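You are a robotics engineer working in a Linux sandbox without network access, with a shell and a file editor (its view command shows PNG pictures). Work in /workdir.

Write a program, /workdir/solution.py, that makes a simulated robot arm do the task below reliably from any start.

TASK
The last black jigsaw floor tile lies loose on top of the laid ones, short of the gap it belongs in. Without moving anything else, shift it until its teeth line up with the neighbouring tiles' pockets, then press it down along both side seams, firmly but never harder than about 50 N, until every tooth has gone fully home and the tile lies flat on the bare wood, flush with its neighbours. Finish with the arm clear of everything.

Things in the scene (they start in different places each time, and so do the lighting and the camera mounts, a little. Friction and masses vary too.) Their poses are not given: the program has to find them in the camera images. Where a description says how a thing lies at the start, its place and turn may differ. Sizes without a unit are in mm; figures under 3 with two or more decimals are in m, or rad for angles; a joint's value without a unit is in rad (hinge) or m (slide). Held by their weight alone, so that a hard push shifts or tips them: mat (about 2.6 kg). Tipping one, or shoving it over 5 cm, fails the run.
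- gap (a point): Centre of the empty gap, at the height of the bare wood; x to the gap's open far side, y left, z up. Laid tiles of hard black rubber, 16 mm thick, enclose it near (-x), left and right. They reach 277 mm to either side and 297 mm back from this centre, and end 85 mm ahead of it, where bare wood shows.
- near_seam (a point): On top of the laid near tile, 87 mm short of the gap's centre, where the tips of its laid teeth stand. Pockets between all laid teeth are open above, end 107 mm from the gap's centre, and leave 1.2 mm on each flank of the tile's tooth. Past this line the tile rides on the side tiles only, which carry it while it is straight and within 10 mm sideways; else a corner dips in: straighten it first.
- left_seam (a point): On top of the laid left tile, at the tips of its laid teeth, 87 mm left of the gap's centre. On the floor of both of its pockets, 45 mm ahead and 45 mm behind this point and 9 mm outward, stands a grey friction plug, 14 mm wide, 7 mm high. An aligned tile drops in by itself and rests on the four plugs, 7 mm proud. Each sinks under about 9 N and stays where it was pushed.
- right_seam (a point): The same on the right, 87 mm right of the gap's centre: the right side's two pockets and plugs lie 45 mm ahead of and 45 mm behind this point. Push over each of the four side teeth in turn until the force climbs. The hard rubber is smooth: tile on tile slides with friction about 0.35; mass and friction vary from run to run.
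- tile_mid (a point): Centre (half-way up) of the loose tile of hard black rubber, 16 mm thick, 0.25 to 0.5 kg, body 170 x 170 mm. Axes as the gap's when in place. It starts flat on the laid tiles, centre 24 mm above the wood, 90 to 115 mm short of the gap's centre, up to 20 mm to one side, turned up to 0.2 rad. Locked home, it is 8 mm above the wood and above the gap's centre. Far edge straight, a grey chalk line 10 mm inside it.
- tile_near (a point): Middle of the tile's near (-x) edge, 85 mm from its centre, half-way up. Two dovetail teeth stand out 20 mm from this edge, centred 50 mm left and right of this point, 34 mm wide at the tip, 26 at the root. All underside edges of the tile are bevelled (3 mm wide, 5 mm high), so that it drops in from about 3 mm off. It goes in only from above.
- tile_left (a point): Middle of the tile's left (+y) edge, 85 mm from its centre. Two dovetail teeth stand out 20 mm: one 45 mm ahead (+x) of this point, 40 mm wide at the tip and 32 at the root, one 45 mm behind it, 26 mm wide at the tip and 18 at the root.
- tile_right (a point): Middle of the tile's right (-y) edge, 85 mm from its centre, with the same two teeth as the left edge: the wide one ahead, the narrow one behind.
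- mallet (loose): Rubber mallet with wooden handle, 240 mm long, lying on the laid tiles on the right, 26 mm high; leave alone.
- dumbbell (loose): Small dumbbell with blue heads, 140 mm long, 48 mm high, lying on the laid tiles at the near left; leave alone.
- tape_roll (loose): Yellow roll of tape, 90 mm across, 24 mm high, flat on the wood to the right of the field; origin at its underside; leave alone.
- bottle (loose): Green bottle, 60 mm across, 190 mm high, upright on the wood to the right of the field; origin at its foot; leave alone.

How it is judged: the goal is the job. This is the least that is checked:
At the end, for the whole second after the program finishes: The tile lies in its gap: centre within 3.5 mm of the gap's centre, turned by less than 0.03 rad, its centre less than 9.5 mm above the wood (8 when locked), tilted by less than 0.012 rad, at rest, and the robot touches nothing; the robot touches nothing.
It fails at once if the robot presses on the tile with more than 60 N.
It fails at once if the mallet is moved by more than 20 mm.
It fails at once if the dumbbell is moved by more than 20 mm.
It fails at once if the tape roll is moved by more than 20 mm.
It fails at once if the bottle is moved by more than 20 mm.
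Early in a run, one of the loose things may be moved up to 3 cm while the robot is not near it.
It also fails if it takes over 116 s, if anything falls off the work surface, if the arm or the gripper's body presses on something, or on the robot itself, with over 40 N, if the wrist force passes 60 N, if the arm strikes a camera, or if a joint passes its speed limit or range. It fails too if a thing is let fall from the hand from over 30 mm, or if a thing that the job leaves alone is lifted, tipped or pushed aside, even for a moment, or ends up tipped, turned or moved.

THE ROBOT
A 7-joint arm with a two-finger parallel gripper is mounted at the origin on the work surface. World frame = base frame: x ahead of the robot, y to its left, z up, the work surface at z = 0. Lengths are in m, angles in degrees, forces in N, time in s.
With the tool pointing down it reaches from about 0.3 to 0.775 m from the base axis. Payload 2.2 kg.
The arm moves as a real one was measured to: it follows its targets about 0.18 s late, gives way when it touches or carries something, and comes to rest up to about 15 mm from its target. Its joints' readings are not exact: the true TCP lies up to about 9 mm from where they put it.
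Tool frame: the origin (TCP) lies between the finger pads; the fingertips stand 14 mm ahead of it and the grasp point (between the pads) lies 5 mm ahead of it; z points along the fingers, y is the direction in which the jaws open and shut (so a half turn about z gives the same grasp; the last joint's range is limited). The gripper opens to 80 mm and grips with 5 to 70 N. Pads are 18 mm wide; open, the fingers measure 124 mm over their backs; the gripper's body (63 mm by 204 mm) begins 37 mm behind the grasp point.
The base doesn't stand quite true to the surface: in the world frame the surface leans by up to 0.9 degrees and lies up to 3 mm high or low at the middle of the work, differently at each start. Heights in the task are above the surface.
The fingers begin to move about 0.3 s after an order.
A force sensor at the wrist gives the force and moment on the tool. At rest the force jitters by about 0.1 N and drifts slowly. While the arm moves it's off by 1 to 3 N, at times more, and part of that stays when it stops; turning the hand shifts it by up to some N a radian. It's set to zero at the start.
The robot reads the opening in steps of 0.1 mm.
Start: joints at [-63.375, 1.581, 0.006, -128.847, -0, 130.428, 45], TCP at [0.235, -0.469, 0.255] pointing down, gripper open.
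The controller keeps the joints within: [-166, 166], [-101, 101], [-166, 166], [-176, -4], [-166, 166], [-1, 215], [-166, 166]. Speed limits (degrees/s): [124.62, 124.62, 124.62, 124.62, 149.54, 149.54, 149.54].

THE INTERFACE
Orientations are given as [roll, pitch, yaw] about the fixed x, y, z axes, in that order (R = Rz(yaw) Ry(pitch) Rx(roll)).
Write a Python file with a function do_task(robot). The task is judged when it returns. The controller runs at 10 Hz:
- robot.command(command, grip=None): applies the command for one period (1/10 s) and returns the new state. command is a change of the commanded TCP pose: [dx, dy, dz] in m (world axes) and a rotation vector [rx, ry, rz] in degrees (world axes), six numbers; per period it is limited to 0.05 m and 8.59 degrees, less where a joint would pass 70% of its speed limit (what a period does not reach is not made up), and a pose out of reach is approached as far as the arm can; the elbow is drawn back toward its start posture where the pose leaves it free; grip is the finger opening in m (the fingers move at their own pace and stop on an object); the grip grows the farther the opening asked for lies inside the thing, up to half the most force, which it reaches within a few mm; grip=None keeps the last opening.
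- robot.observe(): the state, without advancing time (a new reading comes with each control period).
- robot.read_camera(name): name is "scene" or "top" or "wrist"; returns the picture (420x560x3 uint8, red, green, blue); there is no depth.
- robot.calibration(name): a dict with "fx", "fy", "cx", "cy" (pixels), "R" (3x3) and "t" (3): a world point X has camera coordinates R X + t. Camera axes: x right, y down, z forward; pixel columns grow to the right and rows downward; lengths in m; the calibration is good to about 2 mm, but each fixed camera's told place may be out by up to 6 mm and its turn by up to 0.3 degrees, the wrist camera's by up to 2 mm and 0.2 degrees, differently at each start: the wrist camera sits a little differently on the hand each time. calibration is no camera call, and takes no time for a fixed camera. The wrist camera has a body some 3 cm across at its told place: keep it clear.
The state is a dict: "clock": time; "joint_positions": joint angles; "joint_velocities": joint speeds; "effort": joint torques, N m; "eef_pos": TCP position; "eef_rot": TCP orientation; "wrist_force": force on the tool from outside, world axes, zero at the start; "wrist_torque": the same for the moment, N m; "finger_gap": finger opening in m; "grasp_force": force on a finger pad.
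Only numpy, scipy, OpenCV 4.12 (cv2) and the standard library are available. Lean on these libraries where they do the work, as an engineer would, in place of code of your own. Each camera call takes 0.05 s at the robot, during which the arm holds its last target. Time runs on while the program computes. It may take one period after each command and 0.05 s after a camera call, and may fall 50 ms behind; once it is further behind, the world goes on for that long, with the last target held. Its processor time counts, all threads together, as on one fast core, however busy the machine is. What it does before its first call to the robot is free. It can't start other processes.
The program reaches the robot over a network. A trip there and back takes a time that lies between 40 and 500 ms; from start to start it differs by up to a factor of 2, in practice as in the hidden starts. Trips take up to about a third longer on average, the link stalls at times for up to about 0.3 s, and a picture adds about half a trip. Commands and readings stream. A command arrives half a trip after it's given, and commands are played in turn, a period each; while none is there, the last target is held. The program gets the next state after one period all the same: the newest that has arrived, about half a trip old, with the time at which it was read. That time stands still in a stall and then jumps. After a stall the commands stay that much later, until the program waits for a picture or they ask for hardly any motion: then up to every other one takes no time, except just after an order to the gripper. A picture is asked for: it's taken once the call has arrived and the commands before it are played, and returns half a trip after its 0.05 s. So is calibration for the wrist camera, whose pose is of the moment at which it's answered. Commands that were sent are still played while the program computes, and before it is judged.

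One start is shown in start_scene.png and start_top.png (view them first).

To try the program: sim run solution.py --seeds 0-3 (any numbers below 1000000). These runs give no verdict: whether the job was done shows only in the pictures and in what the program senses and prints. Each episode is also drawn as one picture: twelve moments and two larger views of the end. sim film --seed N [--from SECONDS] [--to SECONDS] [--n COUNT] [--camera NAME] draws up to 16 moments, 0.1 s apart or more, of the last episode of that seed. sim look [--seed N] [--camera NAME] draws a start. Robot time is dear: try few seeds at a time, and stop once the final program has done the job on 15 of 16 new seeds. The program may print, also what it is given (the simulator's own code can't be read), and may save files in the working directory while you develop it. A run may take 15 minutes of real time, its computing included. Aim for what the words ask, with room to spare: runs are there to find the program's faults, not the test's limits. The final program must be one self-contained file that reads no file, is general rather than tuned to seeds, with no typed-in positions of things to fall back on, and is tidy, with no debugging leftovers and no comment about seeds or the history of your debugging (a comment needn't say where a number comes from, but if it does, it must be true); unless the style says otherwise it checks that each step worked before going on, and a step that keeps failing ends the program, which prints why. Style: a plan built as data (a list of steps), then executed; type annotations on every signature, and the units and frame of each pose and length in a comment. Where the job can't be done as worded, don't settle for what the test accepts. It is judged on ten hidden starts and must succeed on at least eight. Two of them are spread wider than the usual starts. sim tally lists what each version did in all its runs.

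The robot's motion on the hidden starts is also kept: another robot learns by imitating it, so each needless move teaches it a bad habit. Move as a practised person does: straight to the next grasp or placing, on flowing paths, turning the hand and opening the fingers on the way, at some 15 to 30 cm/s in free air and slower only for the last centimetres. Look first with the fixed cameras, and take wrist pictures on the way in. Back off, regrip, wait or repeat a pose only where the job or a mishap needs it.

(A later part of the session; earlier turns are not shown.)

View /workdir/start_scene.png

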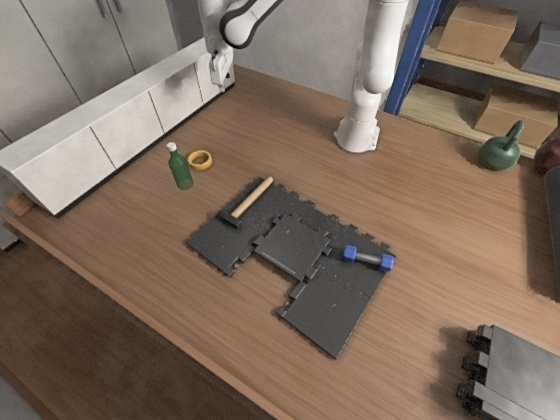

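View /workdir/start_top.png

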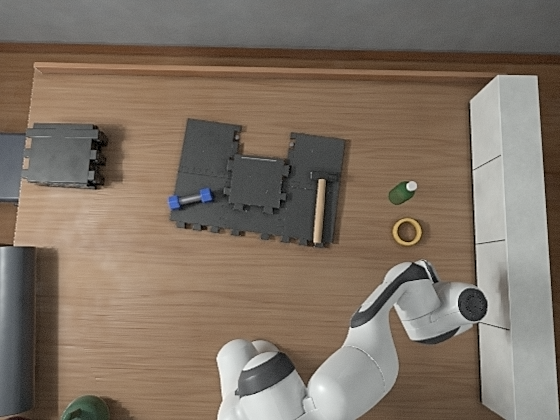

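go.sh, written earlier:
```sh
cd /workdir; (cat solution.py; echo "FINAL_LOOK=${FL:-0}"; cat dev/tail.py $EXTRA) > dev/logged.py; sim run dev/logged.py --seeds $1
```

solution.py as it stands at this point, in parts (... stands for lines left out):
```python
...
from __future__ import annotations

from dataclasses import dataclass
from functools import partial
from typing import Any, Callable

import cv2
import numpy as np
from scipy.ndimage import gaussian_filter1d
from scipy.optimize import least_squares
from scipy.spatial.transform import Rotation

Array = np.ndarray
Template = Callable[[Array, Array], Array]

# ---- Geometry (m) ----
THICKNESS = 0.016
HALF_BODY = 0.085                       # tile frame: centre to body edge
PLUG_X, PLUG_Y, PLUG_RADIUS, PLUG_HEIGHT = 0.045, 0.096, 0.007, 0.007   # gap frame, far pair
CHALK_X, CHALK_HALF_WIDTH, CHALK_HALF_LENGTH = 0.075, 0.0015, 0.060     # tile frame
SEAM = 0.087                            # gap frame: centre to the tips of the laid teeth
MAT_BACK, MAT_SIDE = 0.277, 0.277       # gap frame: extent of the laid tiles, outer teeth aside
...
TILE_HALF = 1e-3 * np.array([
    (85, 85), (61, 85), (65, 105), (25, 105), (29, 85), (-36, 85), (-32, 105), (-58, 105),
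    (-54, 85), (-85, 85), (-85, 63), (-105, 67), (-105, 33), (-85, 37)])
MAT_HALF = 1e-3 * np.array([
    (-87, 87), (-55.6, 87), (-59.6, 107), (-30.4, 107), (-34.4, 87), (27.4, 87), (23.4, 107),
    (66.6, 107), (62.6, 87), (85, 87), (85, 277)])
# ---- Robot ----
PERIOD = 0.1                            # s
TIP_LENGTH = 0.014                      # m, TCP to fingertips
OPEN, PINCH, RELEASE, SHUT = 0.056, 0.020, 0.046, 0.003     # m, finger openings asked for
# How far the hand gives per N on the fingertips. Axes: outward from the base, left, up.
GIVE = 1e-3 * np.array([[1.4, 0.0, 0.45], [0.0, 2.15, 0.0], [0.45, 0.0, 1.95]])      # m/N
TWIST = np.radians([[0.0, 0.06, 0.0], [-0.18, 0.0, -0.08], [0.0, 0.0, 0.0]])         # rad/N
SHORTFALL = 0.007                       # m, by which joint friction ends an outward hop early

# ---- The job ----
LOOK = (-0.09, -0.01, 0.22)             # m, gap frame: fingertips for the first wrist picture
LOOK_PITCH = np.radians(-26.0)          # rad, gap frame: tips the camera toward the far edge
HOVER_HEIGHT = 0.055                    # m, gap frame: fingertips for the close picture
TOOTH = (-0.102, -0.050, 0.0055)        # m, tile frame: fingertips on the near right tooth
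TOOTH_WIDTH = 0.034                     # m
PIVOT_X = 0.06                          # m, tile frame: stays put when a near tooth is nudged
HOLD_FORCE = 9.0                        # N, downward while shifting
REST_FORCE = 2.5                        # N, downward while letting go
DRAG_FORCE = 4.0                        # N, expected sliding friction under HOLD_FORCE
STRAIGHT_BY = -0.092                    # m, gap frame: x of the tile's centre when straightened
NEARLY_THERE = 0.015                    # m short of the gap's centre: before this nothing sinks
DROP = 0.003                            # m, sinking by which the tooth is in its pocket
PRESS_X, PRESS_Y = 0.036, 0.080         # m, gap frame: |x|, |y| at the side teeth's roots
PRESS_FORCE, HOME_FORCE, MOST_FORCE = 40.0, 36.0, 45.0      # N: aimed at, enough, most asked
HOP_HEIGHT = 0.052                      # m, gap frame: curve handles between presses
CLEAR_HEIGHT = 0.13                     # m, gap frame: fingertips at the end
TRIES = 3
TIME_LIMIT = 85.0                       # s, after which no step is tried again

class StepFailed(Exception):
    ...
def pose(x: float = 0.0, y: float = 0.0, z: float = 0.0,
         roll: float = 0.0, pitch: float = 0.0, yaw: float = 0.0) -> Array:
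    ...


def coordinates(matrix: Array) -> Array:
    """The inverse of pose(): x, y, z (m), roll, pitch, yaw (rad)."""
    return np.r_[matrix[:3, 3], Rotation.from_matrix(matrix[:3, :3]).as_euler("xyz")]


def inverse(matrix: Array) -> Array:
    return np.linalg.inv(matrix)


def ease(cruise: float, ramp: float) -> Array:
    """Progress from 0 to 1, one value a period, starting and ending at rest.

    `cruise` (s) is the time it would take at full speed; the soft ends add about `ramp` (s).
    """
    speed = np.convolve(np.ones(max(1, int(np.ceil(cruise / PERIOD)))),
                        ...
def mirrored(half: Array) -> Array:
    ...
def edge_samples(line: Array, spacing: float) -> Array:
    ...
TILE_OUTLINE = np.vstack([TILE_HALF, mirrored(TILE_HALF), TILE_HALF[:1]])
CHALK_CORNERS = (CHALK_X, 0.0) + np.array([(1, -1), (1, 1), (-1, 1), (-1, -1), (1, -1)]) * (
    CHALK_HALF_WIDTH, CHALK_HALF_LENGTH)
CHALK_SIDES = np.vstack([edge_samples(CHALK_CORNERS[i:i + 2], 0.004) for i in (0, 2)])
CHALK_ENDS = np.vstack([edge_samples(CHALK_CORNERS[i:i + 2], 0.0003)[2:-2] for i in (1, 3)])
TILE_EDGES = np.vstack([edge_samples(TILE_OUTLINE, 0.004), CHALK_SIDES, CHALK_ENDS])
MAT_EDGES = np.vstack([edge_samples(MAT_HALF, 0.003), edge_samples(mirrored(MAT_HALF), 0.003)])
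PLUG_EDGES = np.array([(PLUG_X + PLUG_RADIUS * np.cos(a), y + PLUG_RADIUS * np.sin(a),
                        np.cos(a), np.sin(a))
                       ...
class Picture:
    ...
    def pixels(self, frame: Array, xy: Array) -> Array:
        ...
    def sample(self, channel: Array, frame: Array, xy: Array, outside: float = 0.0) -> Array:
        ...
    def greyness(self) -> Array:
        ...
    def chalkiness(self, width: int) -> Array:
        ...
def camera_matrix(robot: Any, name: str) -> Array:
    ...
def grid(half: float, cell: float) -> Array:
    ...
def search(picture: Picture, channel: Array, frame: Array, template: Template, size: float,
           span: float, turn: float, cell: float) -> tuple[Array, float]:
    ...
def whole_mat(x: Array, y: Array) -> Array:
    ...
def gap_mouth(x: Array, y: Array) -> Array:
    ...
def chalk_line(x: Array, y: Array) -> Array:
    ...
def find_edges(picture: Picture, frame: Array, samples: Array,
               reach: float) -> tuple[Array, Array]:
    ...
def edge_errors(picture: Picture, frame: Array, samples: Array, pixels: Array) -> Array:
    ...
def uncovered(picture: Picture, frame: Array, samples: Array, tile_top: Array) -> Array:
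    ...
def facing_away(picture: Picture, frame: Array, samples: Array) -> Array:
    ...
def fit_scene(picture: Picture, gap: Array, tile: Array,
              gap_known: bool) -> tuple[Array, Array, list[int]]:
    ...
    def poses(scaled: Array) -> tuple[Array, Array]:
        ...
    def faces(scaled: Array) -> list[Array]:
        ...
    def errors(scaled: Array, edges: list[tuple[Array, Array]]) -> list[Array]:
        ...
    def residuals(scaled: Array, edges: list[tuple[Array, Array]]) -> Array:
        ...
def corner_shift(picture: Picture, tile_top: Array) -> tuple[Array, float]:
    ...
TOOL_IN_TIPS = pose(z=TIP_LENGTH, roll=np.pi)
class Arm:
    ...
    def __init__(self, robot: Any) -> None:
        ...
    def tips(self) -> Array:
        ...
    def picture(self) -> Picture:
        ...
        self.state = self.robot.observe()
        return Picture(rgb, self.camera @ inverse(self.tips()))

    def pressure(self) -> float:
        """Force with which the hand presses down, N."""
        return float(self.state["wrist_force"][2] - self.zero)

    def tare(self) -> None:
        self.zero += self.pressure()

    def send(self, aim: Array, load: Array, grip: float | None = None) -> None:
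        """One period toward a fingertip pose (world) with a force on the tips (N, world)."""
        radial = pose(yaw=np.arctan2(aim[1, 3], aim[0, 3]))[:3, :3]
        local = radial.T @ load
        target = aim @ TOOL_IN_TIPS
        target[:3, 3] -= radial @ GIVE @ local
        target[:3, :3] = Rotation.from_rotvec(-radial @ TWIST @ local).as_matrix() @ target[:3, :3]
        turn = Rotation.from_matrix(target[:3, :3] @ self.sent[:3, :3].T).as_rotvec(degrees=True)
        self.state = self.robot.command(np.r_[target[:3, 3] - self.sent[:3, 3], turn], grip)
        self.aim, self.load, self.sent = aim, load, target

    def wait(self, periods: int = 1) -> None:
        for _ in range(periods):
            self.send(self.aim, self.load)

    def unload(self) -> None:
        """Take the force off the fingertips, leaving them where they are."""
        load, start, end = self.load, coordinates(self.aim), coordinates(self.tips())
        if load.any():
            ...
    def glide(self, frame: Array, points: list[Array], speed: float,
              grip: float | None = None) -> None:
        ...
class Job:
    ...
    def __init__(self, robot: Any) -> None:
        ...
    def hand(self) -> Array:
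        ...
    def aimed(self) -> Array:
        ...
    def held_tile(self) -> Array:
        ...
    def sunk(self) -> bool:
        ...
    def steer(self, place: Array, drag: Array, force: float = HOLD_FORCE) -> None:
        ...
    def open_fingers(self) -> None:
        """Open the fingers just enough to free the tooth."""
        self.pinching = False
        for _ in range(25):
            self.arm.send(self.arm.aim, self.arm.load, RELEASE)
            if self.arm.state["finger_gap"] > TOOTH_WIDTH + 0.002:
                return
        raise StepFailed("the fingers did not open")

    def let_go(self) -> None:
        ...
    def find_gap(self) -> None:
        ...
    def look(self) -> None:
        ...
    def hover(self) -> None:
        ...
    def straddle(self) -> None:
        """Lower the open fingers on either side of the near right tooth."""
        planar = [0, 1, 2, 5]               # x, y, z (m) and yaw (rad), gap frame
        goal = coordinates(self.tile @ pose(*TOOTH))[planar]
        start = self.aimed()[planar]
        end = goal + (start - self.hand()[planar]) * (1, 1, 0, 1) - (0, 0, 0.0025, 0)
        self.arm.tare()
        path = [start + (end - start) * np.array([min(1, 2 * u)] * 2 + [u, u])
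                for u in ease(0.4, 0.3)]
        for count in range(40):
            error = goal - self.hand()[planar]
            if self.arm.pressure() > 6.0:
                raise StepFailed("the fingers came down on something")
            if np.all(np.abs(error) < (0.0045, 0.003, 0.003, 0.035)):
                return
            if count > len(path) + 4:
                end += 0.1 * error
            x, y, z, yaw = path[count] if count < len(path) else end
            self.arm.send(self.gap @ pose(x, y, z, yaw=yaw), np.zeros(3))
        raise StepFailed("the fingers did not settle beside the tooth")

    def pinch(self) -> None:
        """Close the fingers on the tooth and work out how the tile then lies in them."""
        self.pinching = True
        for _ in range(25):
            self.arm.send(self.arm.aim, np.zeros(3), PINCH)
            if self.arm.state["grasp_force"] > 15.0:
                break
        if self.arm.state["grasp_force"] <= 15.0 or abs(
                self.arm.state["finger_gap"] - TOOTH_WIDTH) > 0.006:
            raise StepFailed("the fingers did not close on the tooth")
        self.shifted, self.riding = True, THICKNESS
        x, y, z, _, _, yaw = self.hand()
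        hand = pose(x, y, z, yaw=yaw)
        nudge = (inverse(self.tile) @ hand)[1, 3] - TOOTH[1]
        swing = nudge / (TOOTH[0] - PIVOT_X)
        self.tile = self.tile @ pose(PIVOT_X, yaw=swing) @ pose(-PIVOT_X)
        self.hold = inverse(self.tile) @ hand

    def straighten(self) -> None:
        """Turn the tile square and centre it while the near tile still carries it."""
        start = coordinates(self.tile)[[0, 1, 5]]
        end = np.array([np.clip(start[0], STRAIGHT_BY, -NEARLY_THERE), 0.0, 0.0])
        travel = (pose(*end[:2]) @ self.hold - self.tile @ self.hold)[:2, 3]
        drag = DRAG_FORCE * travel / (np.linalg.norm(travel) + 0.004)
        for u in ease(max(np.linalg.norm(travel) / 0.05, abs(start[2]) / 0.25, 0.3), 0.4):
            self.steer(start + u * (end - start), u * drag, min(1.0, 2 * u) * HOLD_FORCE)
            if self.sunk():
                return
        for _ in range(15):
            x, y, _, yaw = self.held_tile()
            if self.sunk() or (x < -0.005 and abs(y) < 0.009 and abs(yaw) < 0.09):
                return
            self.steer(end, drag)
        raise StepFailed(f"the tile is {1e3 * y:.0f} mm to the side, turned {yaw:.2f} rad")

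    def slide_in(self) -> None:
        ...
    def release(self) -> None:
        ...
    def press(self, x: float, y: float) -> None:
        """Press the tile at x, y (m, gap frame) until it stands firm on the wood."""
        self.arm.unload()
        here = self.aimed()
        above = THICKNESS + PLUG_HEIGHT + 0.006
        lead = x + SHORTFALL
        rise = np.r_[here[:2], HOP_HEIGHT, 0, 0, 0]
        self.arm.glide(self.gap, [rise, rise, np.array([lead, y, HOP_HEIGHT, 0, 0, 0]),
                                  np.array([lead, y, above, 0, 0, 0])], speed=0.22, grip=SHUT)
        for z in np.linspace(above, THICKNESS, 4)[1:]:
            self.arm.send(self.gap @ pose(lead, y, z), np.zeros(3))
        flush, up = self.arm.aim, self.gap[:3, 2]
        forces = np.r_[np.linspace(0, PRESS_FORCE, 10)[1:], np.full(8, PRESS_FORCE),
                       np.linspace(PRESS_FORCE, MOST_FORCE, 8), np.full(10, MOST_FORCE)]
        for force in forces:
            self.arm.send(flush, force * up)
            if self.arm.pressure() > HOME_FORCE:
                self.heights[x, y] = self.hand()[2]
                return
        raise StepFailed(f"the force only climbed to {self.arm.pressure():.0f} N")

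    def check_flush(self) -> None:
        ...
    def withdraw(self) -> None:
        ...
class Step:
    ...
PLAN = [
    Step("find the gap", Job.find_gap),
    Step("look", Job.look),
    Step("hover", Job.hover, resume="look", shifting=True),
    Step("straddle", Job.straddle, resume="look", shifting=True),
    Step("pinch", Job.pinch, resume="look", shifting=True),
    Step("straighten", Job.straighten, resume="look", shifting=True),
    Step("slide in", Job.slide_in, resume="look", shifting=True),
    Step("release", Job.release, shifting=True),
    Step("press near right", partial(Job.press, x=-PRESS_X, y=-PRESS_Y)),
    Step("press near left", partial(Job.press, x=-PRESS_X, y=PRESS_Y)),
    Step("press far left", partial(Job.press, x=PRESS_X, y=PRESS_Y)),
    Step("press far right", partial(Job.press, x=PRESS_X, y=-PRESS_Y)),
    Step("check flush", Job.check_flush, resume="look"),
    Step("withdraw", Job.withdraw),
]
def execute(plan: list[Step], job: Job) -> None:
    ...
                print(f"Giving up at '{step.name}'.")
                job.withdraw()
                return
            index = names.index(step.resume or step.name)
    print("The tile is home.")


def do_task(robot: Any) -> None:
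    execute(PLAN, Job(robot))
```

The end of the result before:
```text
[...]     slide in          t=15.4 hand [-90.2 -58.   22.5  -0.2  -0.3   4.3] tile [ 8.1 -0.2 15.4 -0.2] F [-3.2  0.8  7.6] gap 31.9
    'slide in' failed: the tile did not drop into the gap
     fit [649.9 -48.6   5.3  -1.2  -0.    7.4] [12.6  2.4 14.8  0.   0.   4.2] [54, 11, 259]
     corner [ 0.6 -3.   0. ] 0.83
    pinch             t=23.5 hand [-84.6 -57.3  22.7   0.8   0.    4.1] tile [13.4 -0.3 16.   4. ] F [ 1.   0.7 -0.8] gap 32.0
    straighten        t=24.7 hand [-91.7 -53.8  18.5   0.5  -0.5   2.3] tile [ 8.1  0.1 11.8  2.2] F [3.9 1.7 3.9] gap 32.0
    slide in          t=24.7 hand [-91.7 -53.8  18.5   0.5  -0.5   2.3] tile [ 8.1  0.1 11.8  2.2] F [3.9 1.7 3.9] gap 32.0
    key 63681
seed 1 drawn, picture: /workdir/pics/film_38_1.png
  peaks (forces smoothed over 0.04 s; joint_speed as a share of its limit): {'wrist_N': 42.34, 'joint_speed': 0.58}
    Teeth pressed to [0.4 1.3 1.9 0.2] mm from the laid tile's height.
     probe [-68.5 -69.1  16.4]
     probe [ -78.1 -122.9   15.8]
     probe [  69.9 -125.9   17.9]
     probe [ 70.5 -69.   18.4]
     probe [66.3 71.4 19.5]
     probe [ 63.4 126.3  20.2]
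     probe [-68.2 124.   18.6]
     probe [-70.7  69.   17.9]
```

```bash
cd /workdir; python3 - <<'E'
s=open('solution.py').read()
def rep(a,b):
    global s
    assert s.count(a)==1,a
    s=s.replace(a,b)
rep('''* HOLD_FORCE)
            if self.sunk():
                return
''','''* HOLD_FORCE)
''')
rep('''            if self.sunk() or (x < -0.005 and abs(y) < 0.009 and abs(yaw) < 0.09):
''','''            lined_up = x < -0.005 and abs(y) < 0.009 and abs(yaw) < 0.09
            if lined_up or (x < 0.003 and self.sunk()):     # backing up, it may drop in
''')
rep('''def inverse(matrix: Array) -> Array:
    return np.linalg.inv(matrix)


''','')
rep('import numpy as np\n','import numpy as np\nfrom numpy.linalg import inv as inverse\n')
rep("# m, by which joint friction ends an outward hop early","# m, by which the arm ends an outward hop short of its aim")
rep("# m short of the gap's centre: before this nothing sinks","# m short of the gap's centre: from here the tile may sink")
rep("# m, gap frame: |x|, |y| at the side teeth's roots","# m, gap frame: |x|, |y| at the side teeth's roots, inner side")
rep("PLUG_HEIGHT + 0.006\n        lead = x + SHORTFALL\n","PLUG_HEIGHT + 0.006     # m, gap frame: just over the proud tile\n        lead = x + SHORTFALL\n")
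rep('''        forces = np.r_''','''        # N, one a period: rise, hold, and ask for a little more only if that was not enough.
        forces = np.r_''')
rep('''        nudge = (inverse''','''        # Closing pushed the tooth to the jaws' middle (nudge, m) and so swung the tile (rad).
        nudge = (inverse''')
rep('''        end = goal + (start''','''        # Aim off by as much as the arm now rests off its aim, and a little deep.
        end = goal + (start''')
rep('''        for _ in range(25):
            self.arm.send(self.arm.aim, np.zeros(3), PINCH)
            if self.arm.state["grasp_force"] > 15.0:
                break
        if self.arm.state["grasp_force"] <= 15.0 or abs(
                self.arm.state["finger_gap"] - TOOTH_WIDTH) > 0.006:
            raise''','''        for _ in range(25):
            self.arm.send(self.arm.aim, np.zeros(3), PINCH)
            state = self.arm.state
            if state["grasp_force"] > 15.0 and abs(state["finger_gap"] - TOOTH_WIDTH) < 0.006:
                break
        else:
            raise''')
rep('''    def tare(self) -> None:
''','''    def tare(self) -> None:
        """Take the present reading as no pressure."""
''')
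rep('''    def wait(self, periods: int = 1) -> None:
''','''    def wait(self, periods: int = 1) -> None:
        """Keep the last aim and load."""
''')
rep('''def do_task(robot: Any) -> None:
''','''def do_task(robot: Any) -> None:
    """Lay the loose tile and press it home."""
''')
rep("PRESS_X, PRESS_Y = 0.036, 0.080         # m, gap frame: |x|, |y| at the side teeth's roots, inner side","PRESS_X, PRESS_Y = 0.036, 0.080         # m, gap frame: |x|, |y| at the roots of the side teeth")
open('solution.py','w').write(s)
E
awk 'length>100' solution.py; sed -i 's/if s.name==.slide in.:/if s.name=="slide in" and len(_L["log"])>n:/' dev/tail.py
FL=1 EXTRA=dev/x_yaw.py bash dev/go.sh 1 | grep -vE "  look|  hover|  press|1 run" | tail -12; sim run solution.py --seeds 100-107
```

```text
     corner [ 0.6 -3.   0. ] 0.83
    pinch             t=23.5 hand [-84.6 -57.3  22.7   0.8   0.    4.1] tile [13.4 -0.3 16.   4. ] F [ 1.   0.7 -0.8] gap 32.0
    straighten        t=24.9 hand [-100.1  -52.6   13.7    0.4   -0.6    1.6] tile [ 0.4 -0.1  7.   1.4] F [5.1 0.6 6.6] gap 31.9
    slide in          t=24.9 hand [-100.1  -52.6   13.7    0.4   -0.6    1.6] tile [ 0.4 -0.1  7.   1.4] F [5.1 0.6 6.6] gap 31.9
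    release           t=25.6 hand [-102.2  -51.2   16.     0.3   -0.6    0.9] tile [-1.1  0.   9.3  0.7] F [-2.3  4.4  6.1] gap 37.3
    Teeth pressed to [-0.7 -1.4 -1.7 -1.7] mm from the laid tile's height.
     heights [-0.7 -1.4 -1.7 -1.7]
    withdraw          t=40.1 hand [ 44.2 -79.5  76.5  -0.5   0.2  -1.5] tile [147.4 -32.4  69.9  -1.6] F [ 0.1  1.6 -0.4] gap 3.0
    The tile is home.
     fit [649.9 -48.6   5.3  -1.2  -0.    7.4] [-0.6  0.8 -1.6  0.   0.   0.1] [100, 0, 286]
    key 63681
seed 1 drawn, picture: /workdir/pics/film_40_1.png
seed 100: ran (29.01 s, 0.47 s of it while the program computed)
  peaks (forces smoothed over 0.04 s; joint_speed as a share of its limit): {'wrist_N': 45.08, 'joint_speed': 0.28}
  printed:
    Teeth pressed to [ 0.3 -0.8 -0.9 -0.6] mm from the laid tile's height.
    The tile is home.
seed 101: ran (31.53 s, 0.47 s of it while the program computed)
  peaks (forces smoothed over 0.04 s; joint_speed as a share of its limit): {'wrist_N': 45.16, 'joint_speed': 0.31}
  printed:
    Teeth pressed to [1.6 0.1 1.7 2.7] mm from the laid tile's height.
    The tile is home.
seed 102: ran (29.67 s, 0.45 s of it while the program computed)
  peaks (forces smoothed over 0.04 s; joint_speed as a share of its limit): {'wrist_N': 46.11, 'joint_speed': 0.29}
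  printed:
    Teeth pressed to [0.6 1.2 1.8 0.4] mm from the laid tile's height.
    The tile is home.
seed 103: ran (29.39 s, 0.47 s of it while the program computed)
  peaks (forces smoothed over 0.04 s; joint_speed as a share of its limit): {'wrist_N': 44.52, 'joint_speed': 0.29}
  printed:
    Teeth pressed to [ 1.1 -0.1  1.   1. ] mm from the laid tile's height.
    The tile is home.
seed 104: ran (28.71 s, 0.43 s of it while the program computed)
  peaks (forces smoothed over 0.04 s; joint_speed as a share of its limit): {'wrist_N': 44.43, 'joint_speed': 0.34}
  printed:
    Teeth pressed to [-0.   0.4  0.4 -1. ] mm from the laid tile's height.
    The tile is home.
seed 105: ran (30.32 s, 0.45 s of it while the program computed)
  peaks (forces smoothed over 0.04 s; joint_speed as a share of its limit): {'wrist_N': 46.07, 'joint_speed': 0.28}
  printed:
    Teeth pressed to [ 0.6 -0.5 -0.5 -0.4] mm from the laid tile's height.
    The tile is home.
seed 106: ran (29.93 s, 0.46 s of it while the program computed)
  peaks (forces smoothed over 0.04 s; joint_speed as a share of its limit): {'wrist_N': 45.79, 'joint_speed': 0.32}
  printed:
    Teeth pressed to [1.4 1.5 2.8 1.5] mm from the laid tile's height.
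    The tile is home.
seed 107: ran (32.2 s, 0.44 s of it while the program computed)
  peaks (forces smoothed over 0.04 s; joint_speed as a share of its limit): {'wrist_N': 44.46, 'joint_speed': 0.27}
  printed:
    Teeth pressed to [-0.2 -2.  -1.7 -0.8] mm from the laid tile's height.
    The tile is home.
seed 100 drawn, picture: /workdir/pics/film_48_100.png
seed 101 drawn, picture: /workdir/pics/film_48_101.png
seed 102 drawn, picture: /workdir/pics/film_48_102.png
seed 103 drawn, picture: /workdir/pics/film_48_103.png
seed 104 drawn, picture: /workdir/pics/film_48_104.png
seed 105 drawn, picture: /workdir/pics/film_48_105.png
seed 106 drawn, picture: /workdir/pics/film_48_106.png
seed 107 drawn, picture: /workdir/pics/film_48_107.png
8 run
```

```bash
cd /workdir; sim run solution.py --seeds 108-115 | grep -v drawn; python3 - <<'E'
import cv2,glob,numpy as np
o=[cv2.resize(cv2.imread(glob.glob(f'pics/film_*_{s}.png')[0])[675:],None,fx=.75,fy=.75,interpolation=cv2.INTER_AREA) for s in range(100,116)]
for n,k in(('a',0),('b',8)): cv2.imwrite(f'/tmp/{n}.png',np.vstack([np.hstack(o[i:i+2]) for i in range(k,k+8,2)]))
E
sim film --seed 101 --from 5 --to 31 --n 16; sim tally | tail -8
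```

View /tmp/a.png

View /tmp/b.png

```text
seed 108: ran (30.02 s, 0.47 s of it while the program computed)
  peaks (forces smoothed over 0.04 s; joint_speed as a share of its limit): {'wrist_N': 44.11, 'joint_speed': 0.32}
  printed:
    Teeth pressed to [1.8 1.6 3.  2. ] mm from the laid tile's height.
    The tile is home.
seed 109: ran (30.08 s, 0.47 s of it while the program computed)
  peaks (forces smoothed over 0.04 s; joint_speed as a share of its limit): {'wrist_N': 43.01, 'joint_speed': 0.38}
  printed:
    Teeth pressed to [ 1.  -1.7 -0.5  1.3] mm from the laid tile's height.
    The tile is home.
seed 110: ran (30.47 s, 0.47 s of it while the program computed)
  peaks (forces smoothed over 0.04 s; joint_speed as a share of its limit): {'wrist_N': 44.98, 'joint_speed': 0.36}
  printed:
    Teeth pressed to [1.9 1.4 2.9 2.5] mm from the laid tile's height.
    The tile is home.
seed 111: ran (29.88 s, 0.47 s of it while the program computed)
  peaks (forces smoothed over 0.04 s; joint_speed as a share of its limit): {'wrist_N': 46.23, 'joint_speed': 0.26}
  printed:
    Teeth pressed to [ 0.3 -1.1 -0.8  0.1] mm from the laid tile's height.
    The tile is home.
seed 112: ran (29.12 s, 0.48 s of it while the program computed)
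  peaks (forces smoothed over 0.04 s; joint_speed as a share of its limit): {'wrist_N': 46.13, 'joint_speed': 0.3}
  printed:
    Teeth pressed to [ 1.8 -0.   1.2  2.1] mm from the laid tile's height.
    The tile is home.
seed 113: ran (28.83 s, 0.49 s of it while the program computed)
  peaks (forces smoothed over 0.04 s; joint_speed as a share of its limit): {'wrist_N': 43.41, 'joint_speed': 0.31}
  printed:
    Teeth pressed to [0.6 0.3 0.6 0. ] mm from the laid tile's height.
    The tile is home.
seed 114: ran (28.77 s, 0.47 s of it while the program computed)
  peaks (forces smoothed over 0.04 s; joint_speed as a share of its limit): {'wrist_N': 45.06, 'joint_speed': 0.33}
  printed:
    Teeth pressed to [ 0.6 -2.  -0.9  0.9] mm from the laid tile's height.
    The tile is home.
seed 115: ran (30.12 s, 0.44 s of it while the program computed)
  peaks (forces smoothed over 0.04 s; joint_speed as a share of its limit): {'wrist_N': 42.54, 'joint_speed': 0.3}
  printed:
    Teeth pressed to [-0.5 -2.1 -1.9 -1. ] mm from the laid tile's height.
    The tile is home.
8 run
picture: /workdir/pics/part_0_101.png
version 9, dev/logged.py: 6 runs, on seeds 4-9; peak wrist force 46 N, highest fall 0 mm, largest shift of a thing to be left alone 0 mm
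version 10, dev/logged.py: 1 runs, on seeds 9; peak wrist force 43 N, highest fall 0 mm, largest shift of a thing to be left alone 1 mm
version 11, dev/logged.py: 1 runs, on seeds 1; peak wrist force 43 N, highest fall 0 mm, largest shift of a thing to be left alone 0 mm
version 12, dev/logged.py: 1 runs, on seeds 5; peak wrist force 42 N, highest fall 0 mm, largest shift of a thing to be left alone 0 mm
version 13, dev/logged.py: 1 runs, on seeds 1; peak wrist force 12 N, highest fall 0 mm, largest shift of a thing to be left alone 0 mm
version 14, dev/logged.py: 1 runs, on seeds 5; peak wrist force 42 N, highest fall 0 mm, largest shift of a thing to be left alone 0 mm
version 15, dev/logged.py: 1 runs, on seeds 1; peak wrist force 44 N, highest fall 0 mm, largest shift of a thing to be left alone 0 mm
version 16, solution.py as it stands: 16 runs, on seeds 100-115; peak wrist force 46 N, highest fall 0 mm, largest shift of a thing to be left alone 1 mm
```

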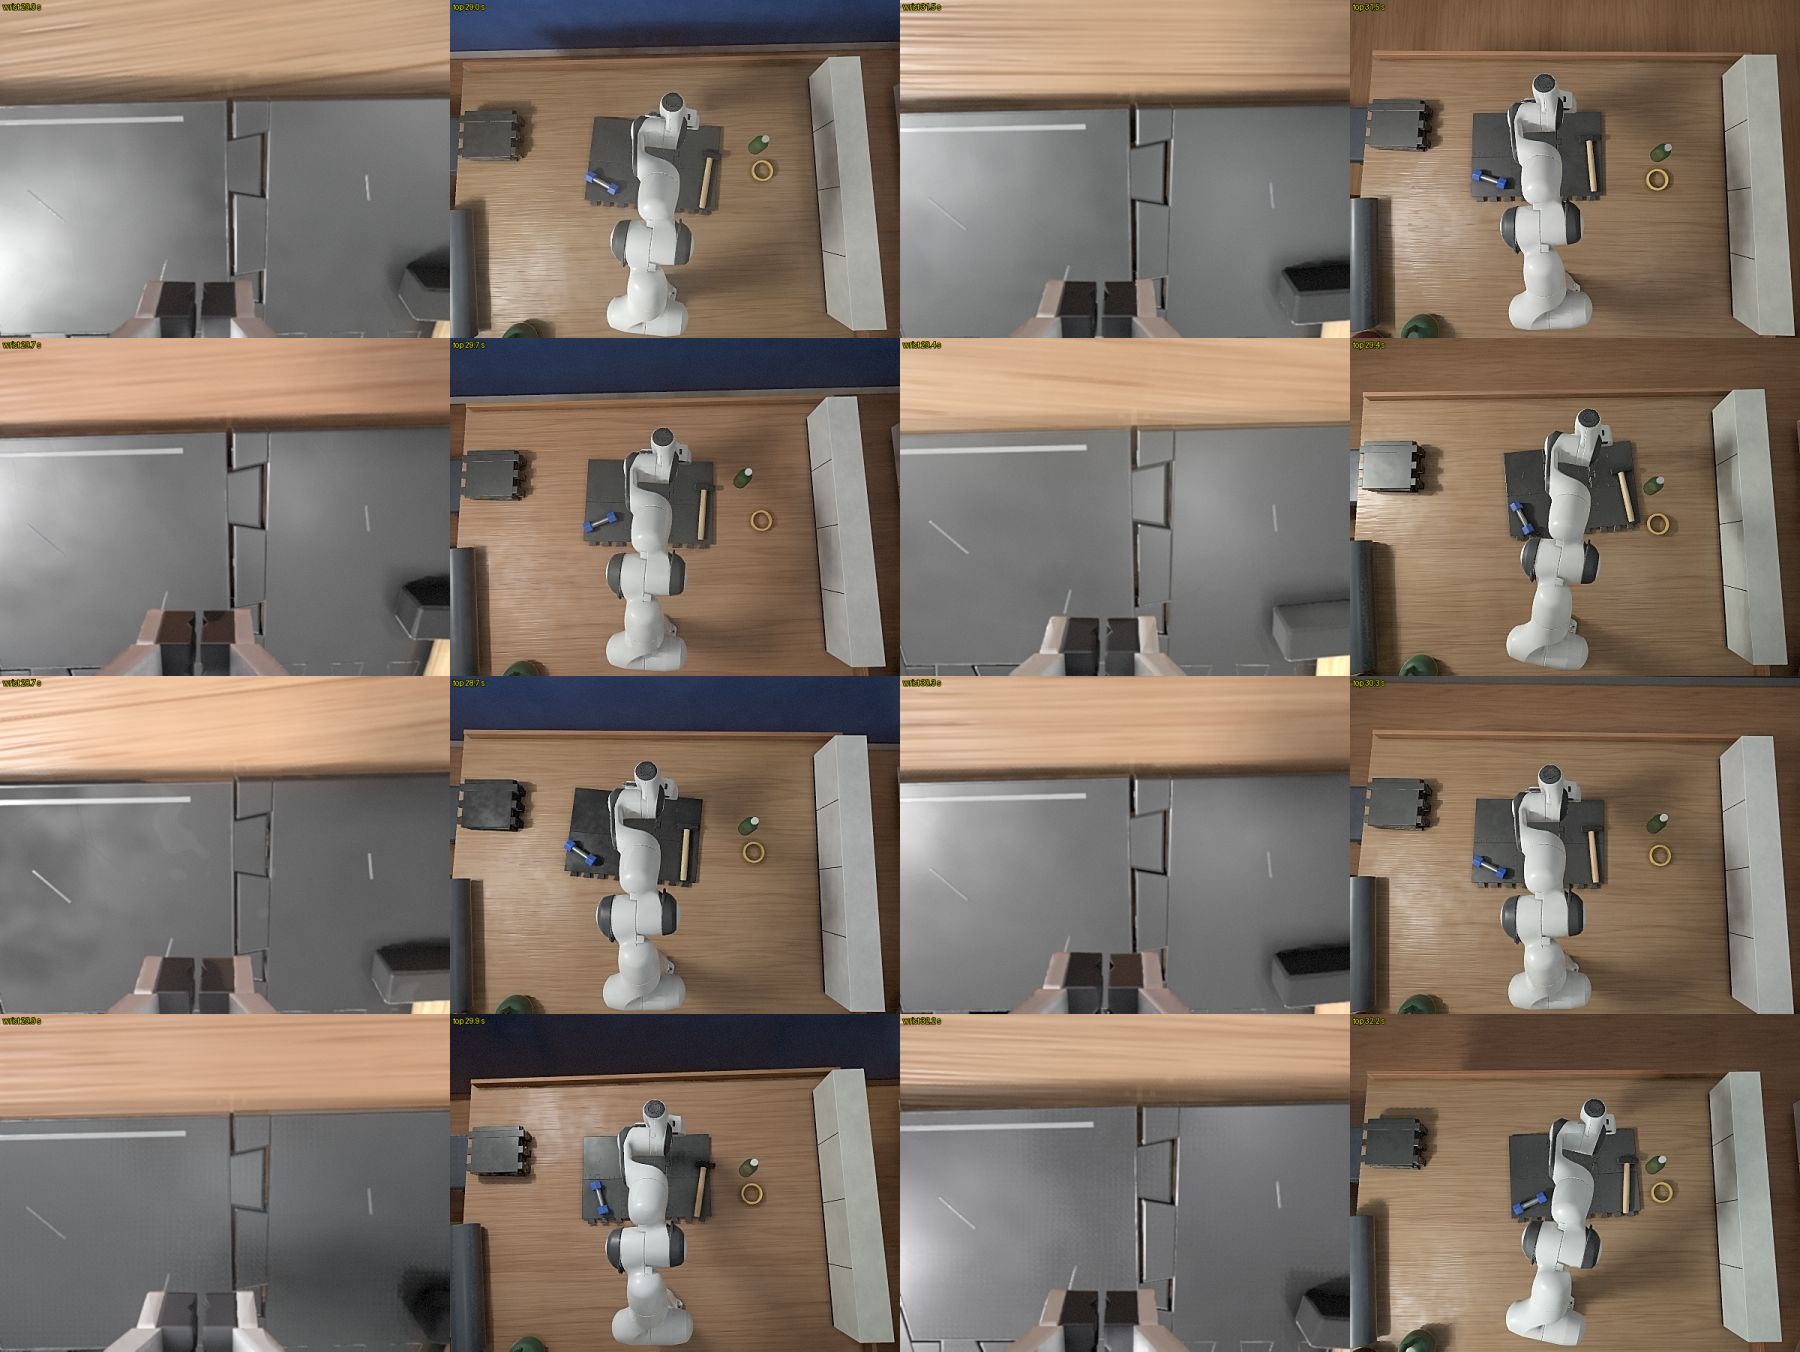

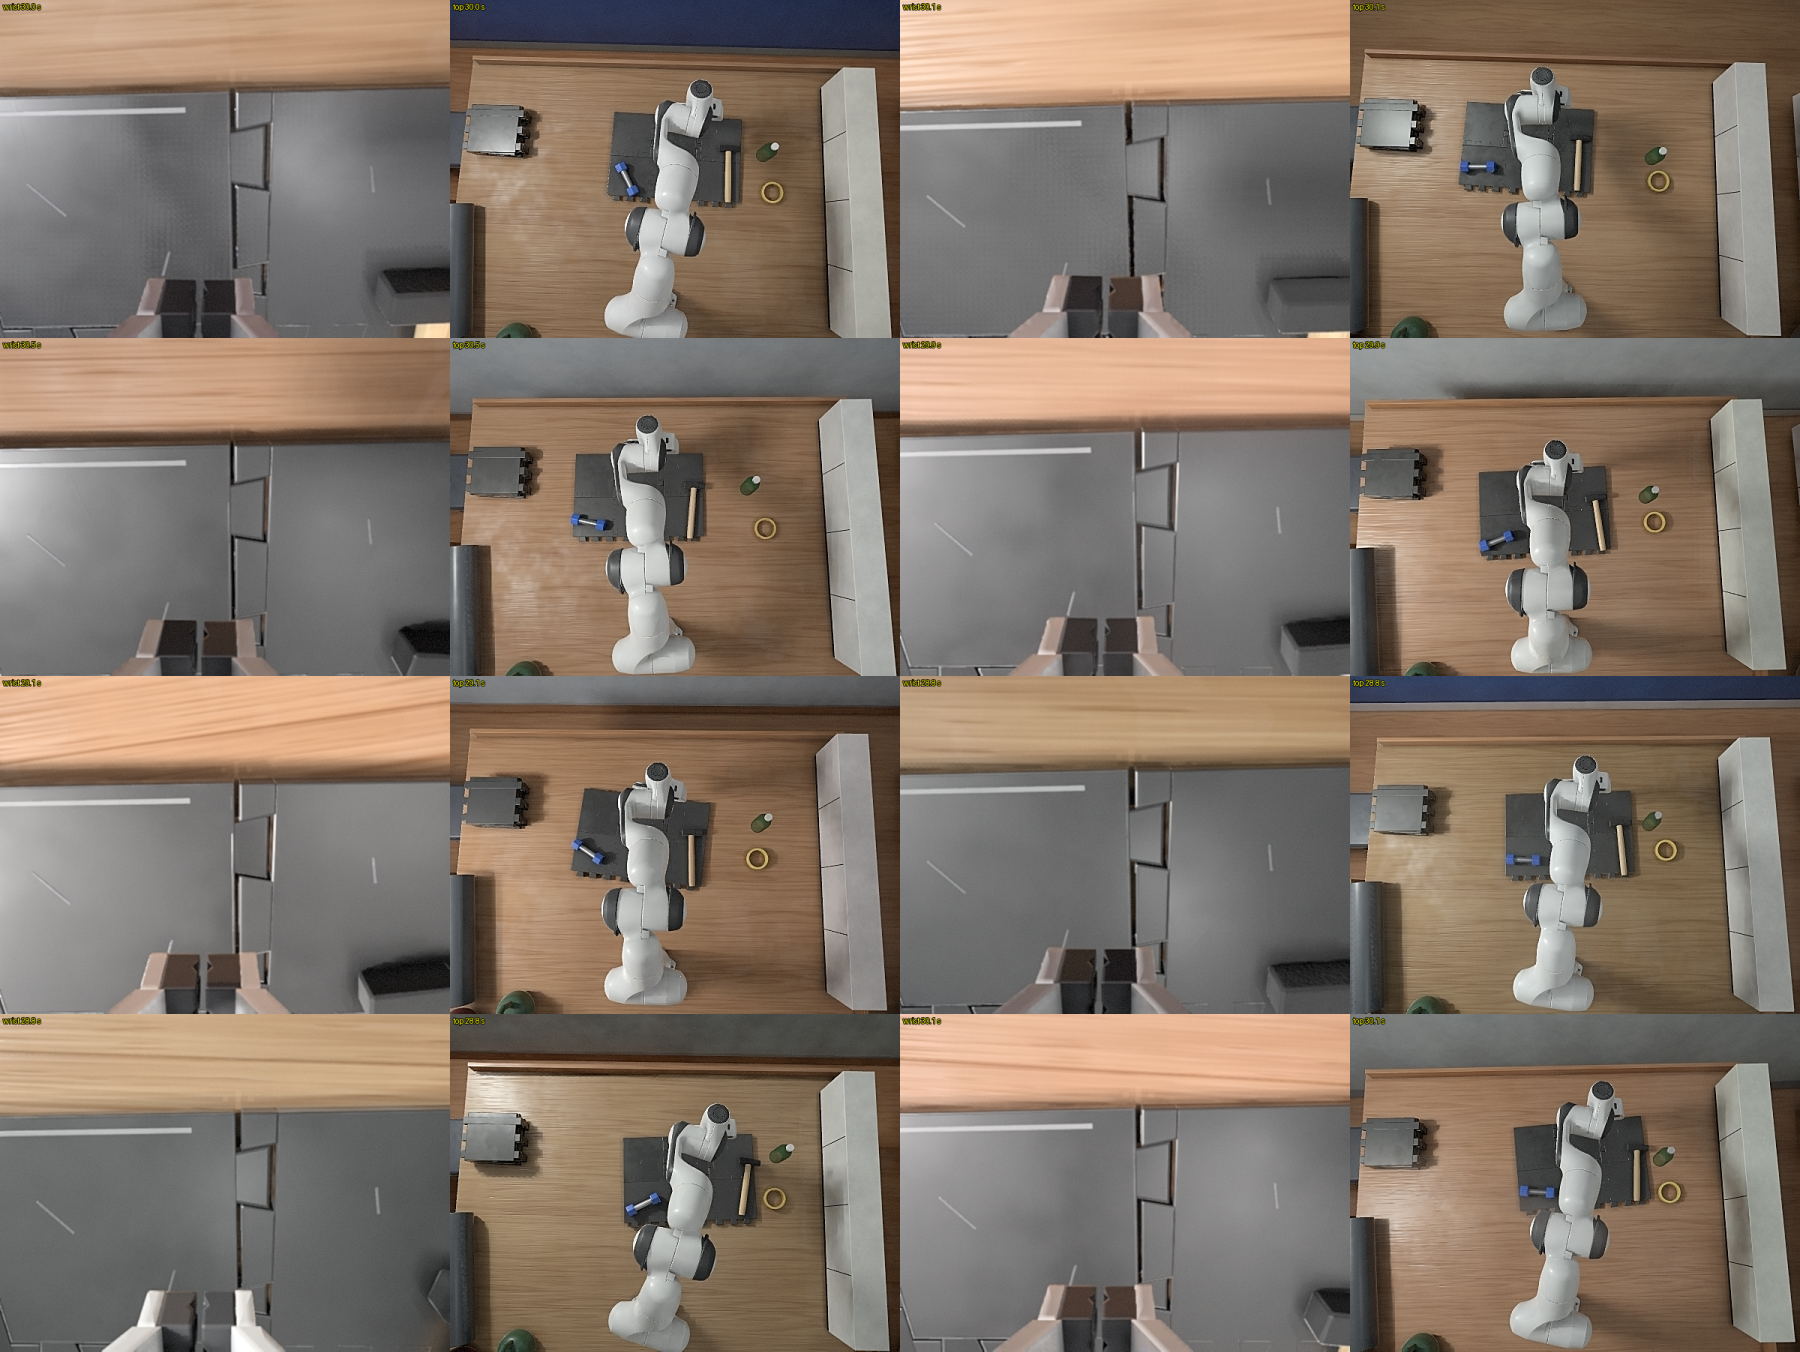

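View /workdir/pics/part_0_101.png

```bash
cd /workdir; sim tally; grep -nE "seed|open\(|pickle" solution.py; wc -l solution.py
```

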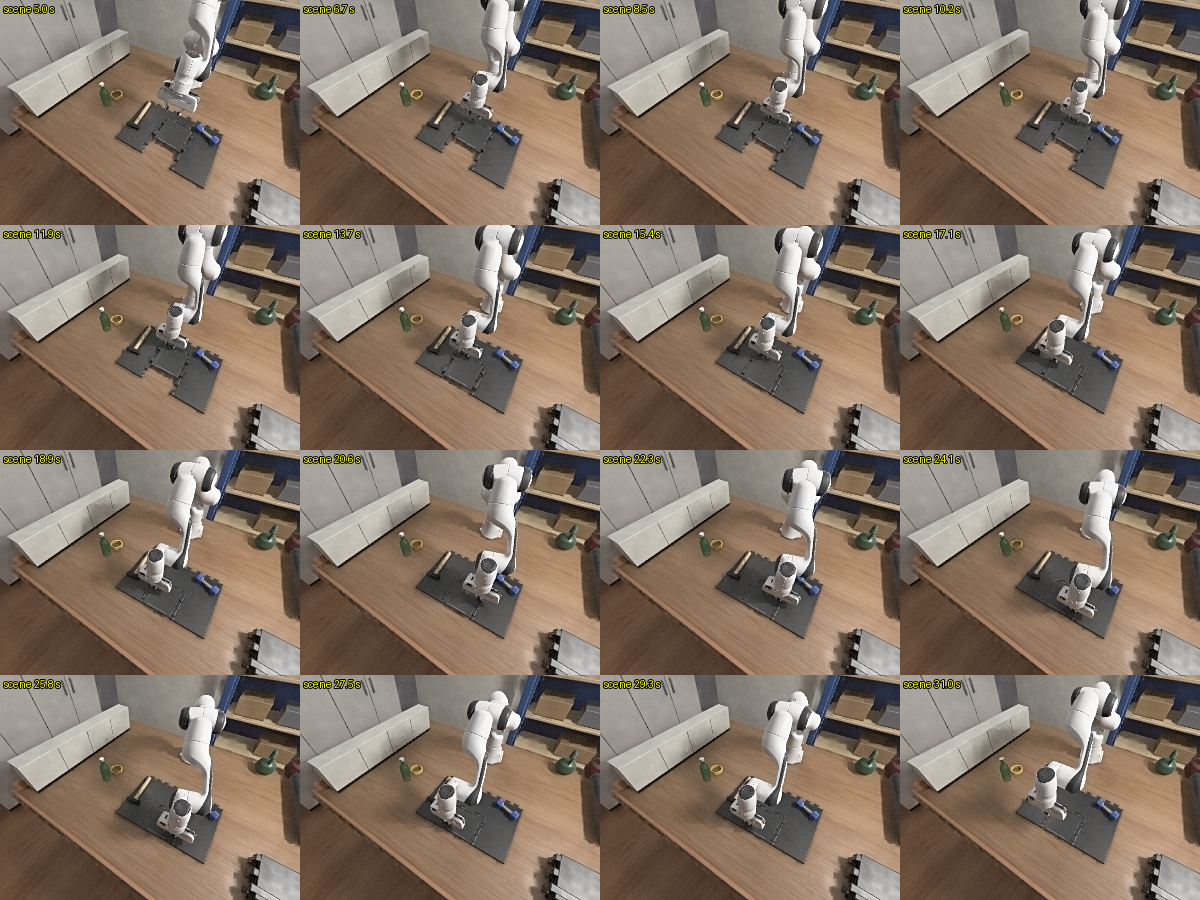

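```text
versions 1-4: 11 runs
version 5, dev/logged.py: 3 runs, on seeds 3-5; peak wrist force 39 N, highest fall 1 mm, largest shift of a thing to be left alone 0 mm
version 6, dev/logged.py: 1 runs, on seeds 2; peak wrist force 43 N, highest fall 0 mm, largest shift of a thing to be left alone 0 mm
version 7, dev/logged.py: 12 runs, on seeds 0-11; peak wrist force 2 N, highest fall 0 mm, largest shift of a thing to be left alone 0 mm
version 8, dev/logged.py: 1 runs, on seeds 2; peak wrist force 45 N, highest fall 0 mm, largest shift of a thing to be left alone 0 mm
version 9, dev/logged.py: 6 runs, on seeds 4-9; peak wrist force 46 N, highest fall 0 mm, largest shift of a thing to be left alone 0 mm
version 10, dev/logged.py: 1 runs, on seeds 9; peak wrist force 43 N, highest fall 0 mm, largest shift of a thing to be left alone 1 mm
version 11, dev/logged.py: 1 runs, on seeds 1; peak wrist force 43 N, highest fall 0 mm, largest shift of a thing to be left alone 0 mm
version 12, dev/logged.py: 1 runs, on seeds 5; peak wrist force 42 N, highest fall 0 mm, largest shift of a thing to be left alone 0 mm
version 13, dev/logged.py: 1 runs, on seeds 1; peak wrist force 12 N, highest fall 0 mm, largest shift of a thing to be left alone 0 mm
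version 14, dev/logged.py: 1 runs, on seeds 5; peak wrist force 42 N, highest fall 0 mm, largest shift of a thing to be left alone 0 mm
version 15, dev/logged.py: 1 runs, on seeds 1; peak wrist force 44 N, highest fall 0 mm, largest shift of a thing to be left alone 0 mm
version 16, solution.py as it stands: 16 runs, on seeds 100-115; peak wrist force 46 N, highest fall 0 mm, largest shift of a thing to be left alone 1 mm
699 solution.py
```

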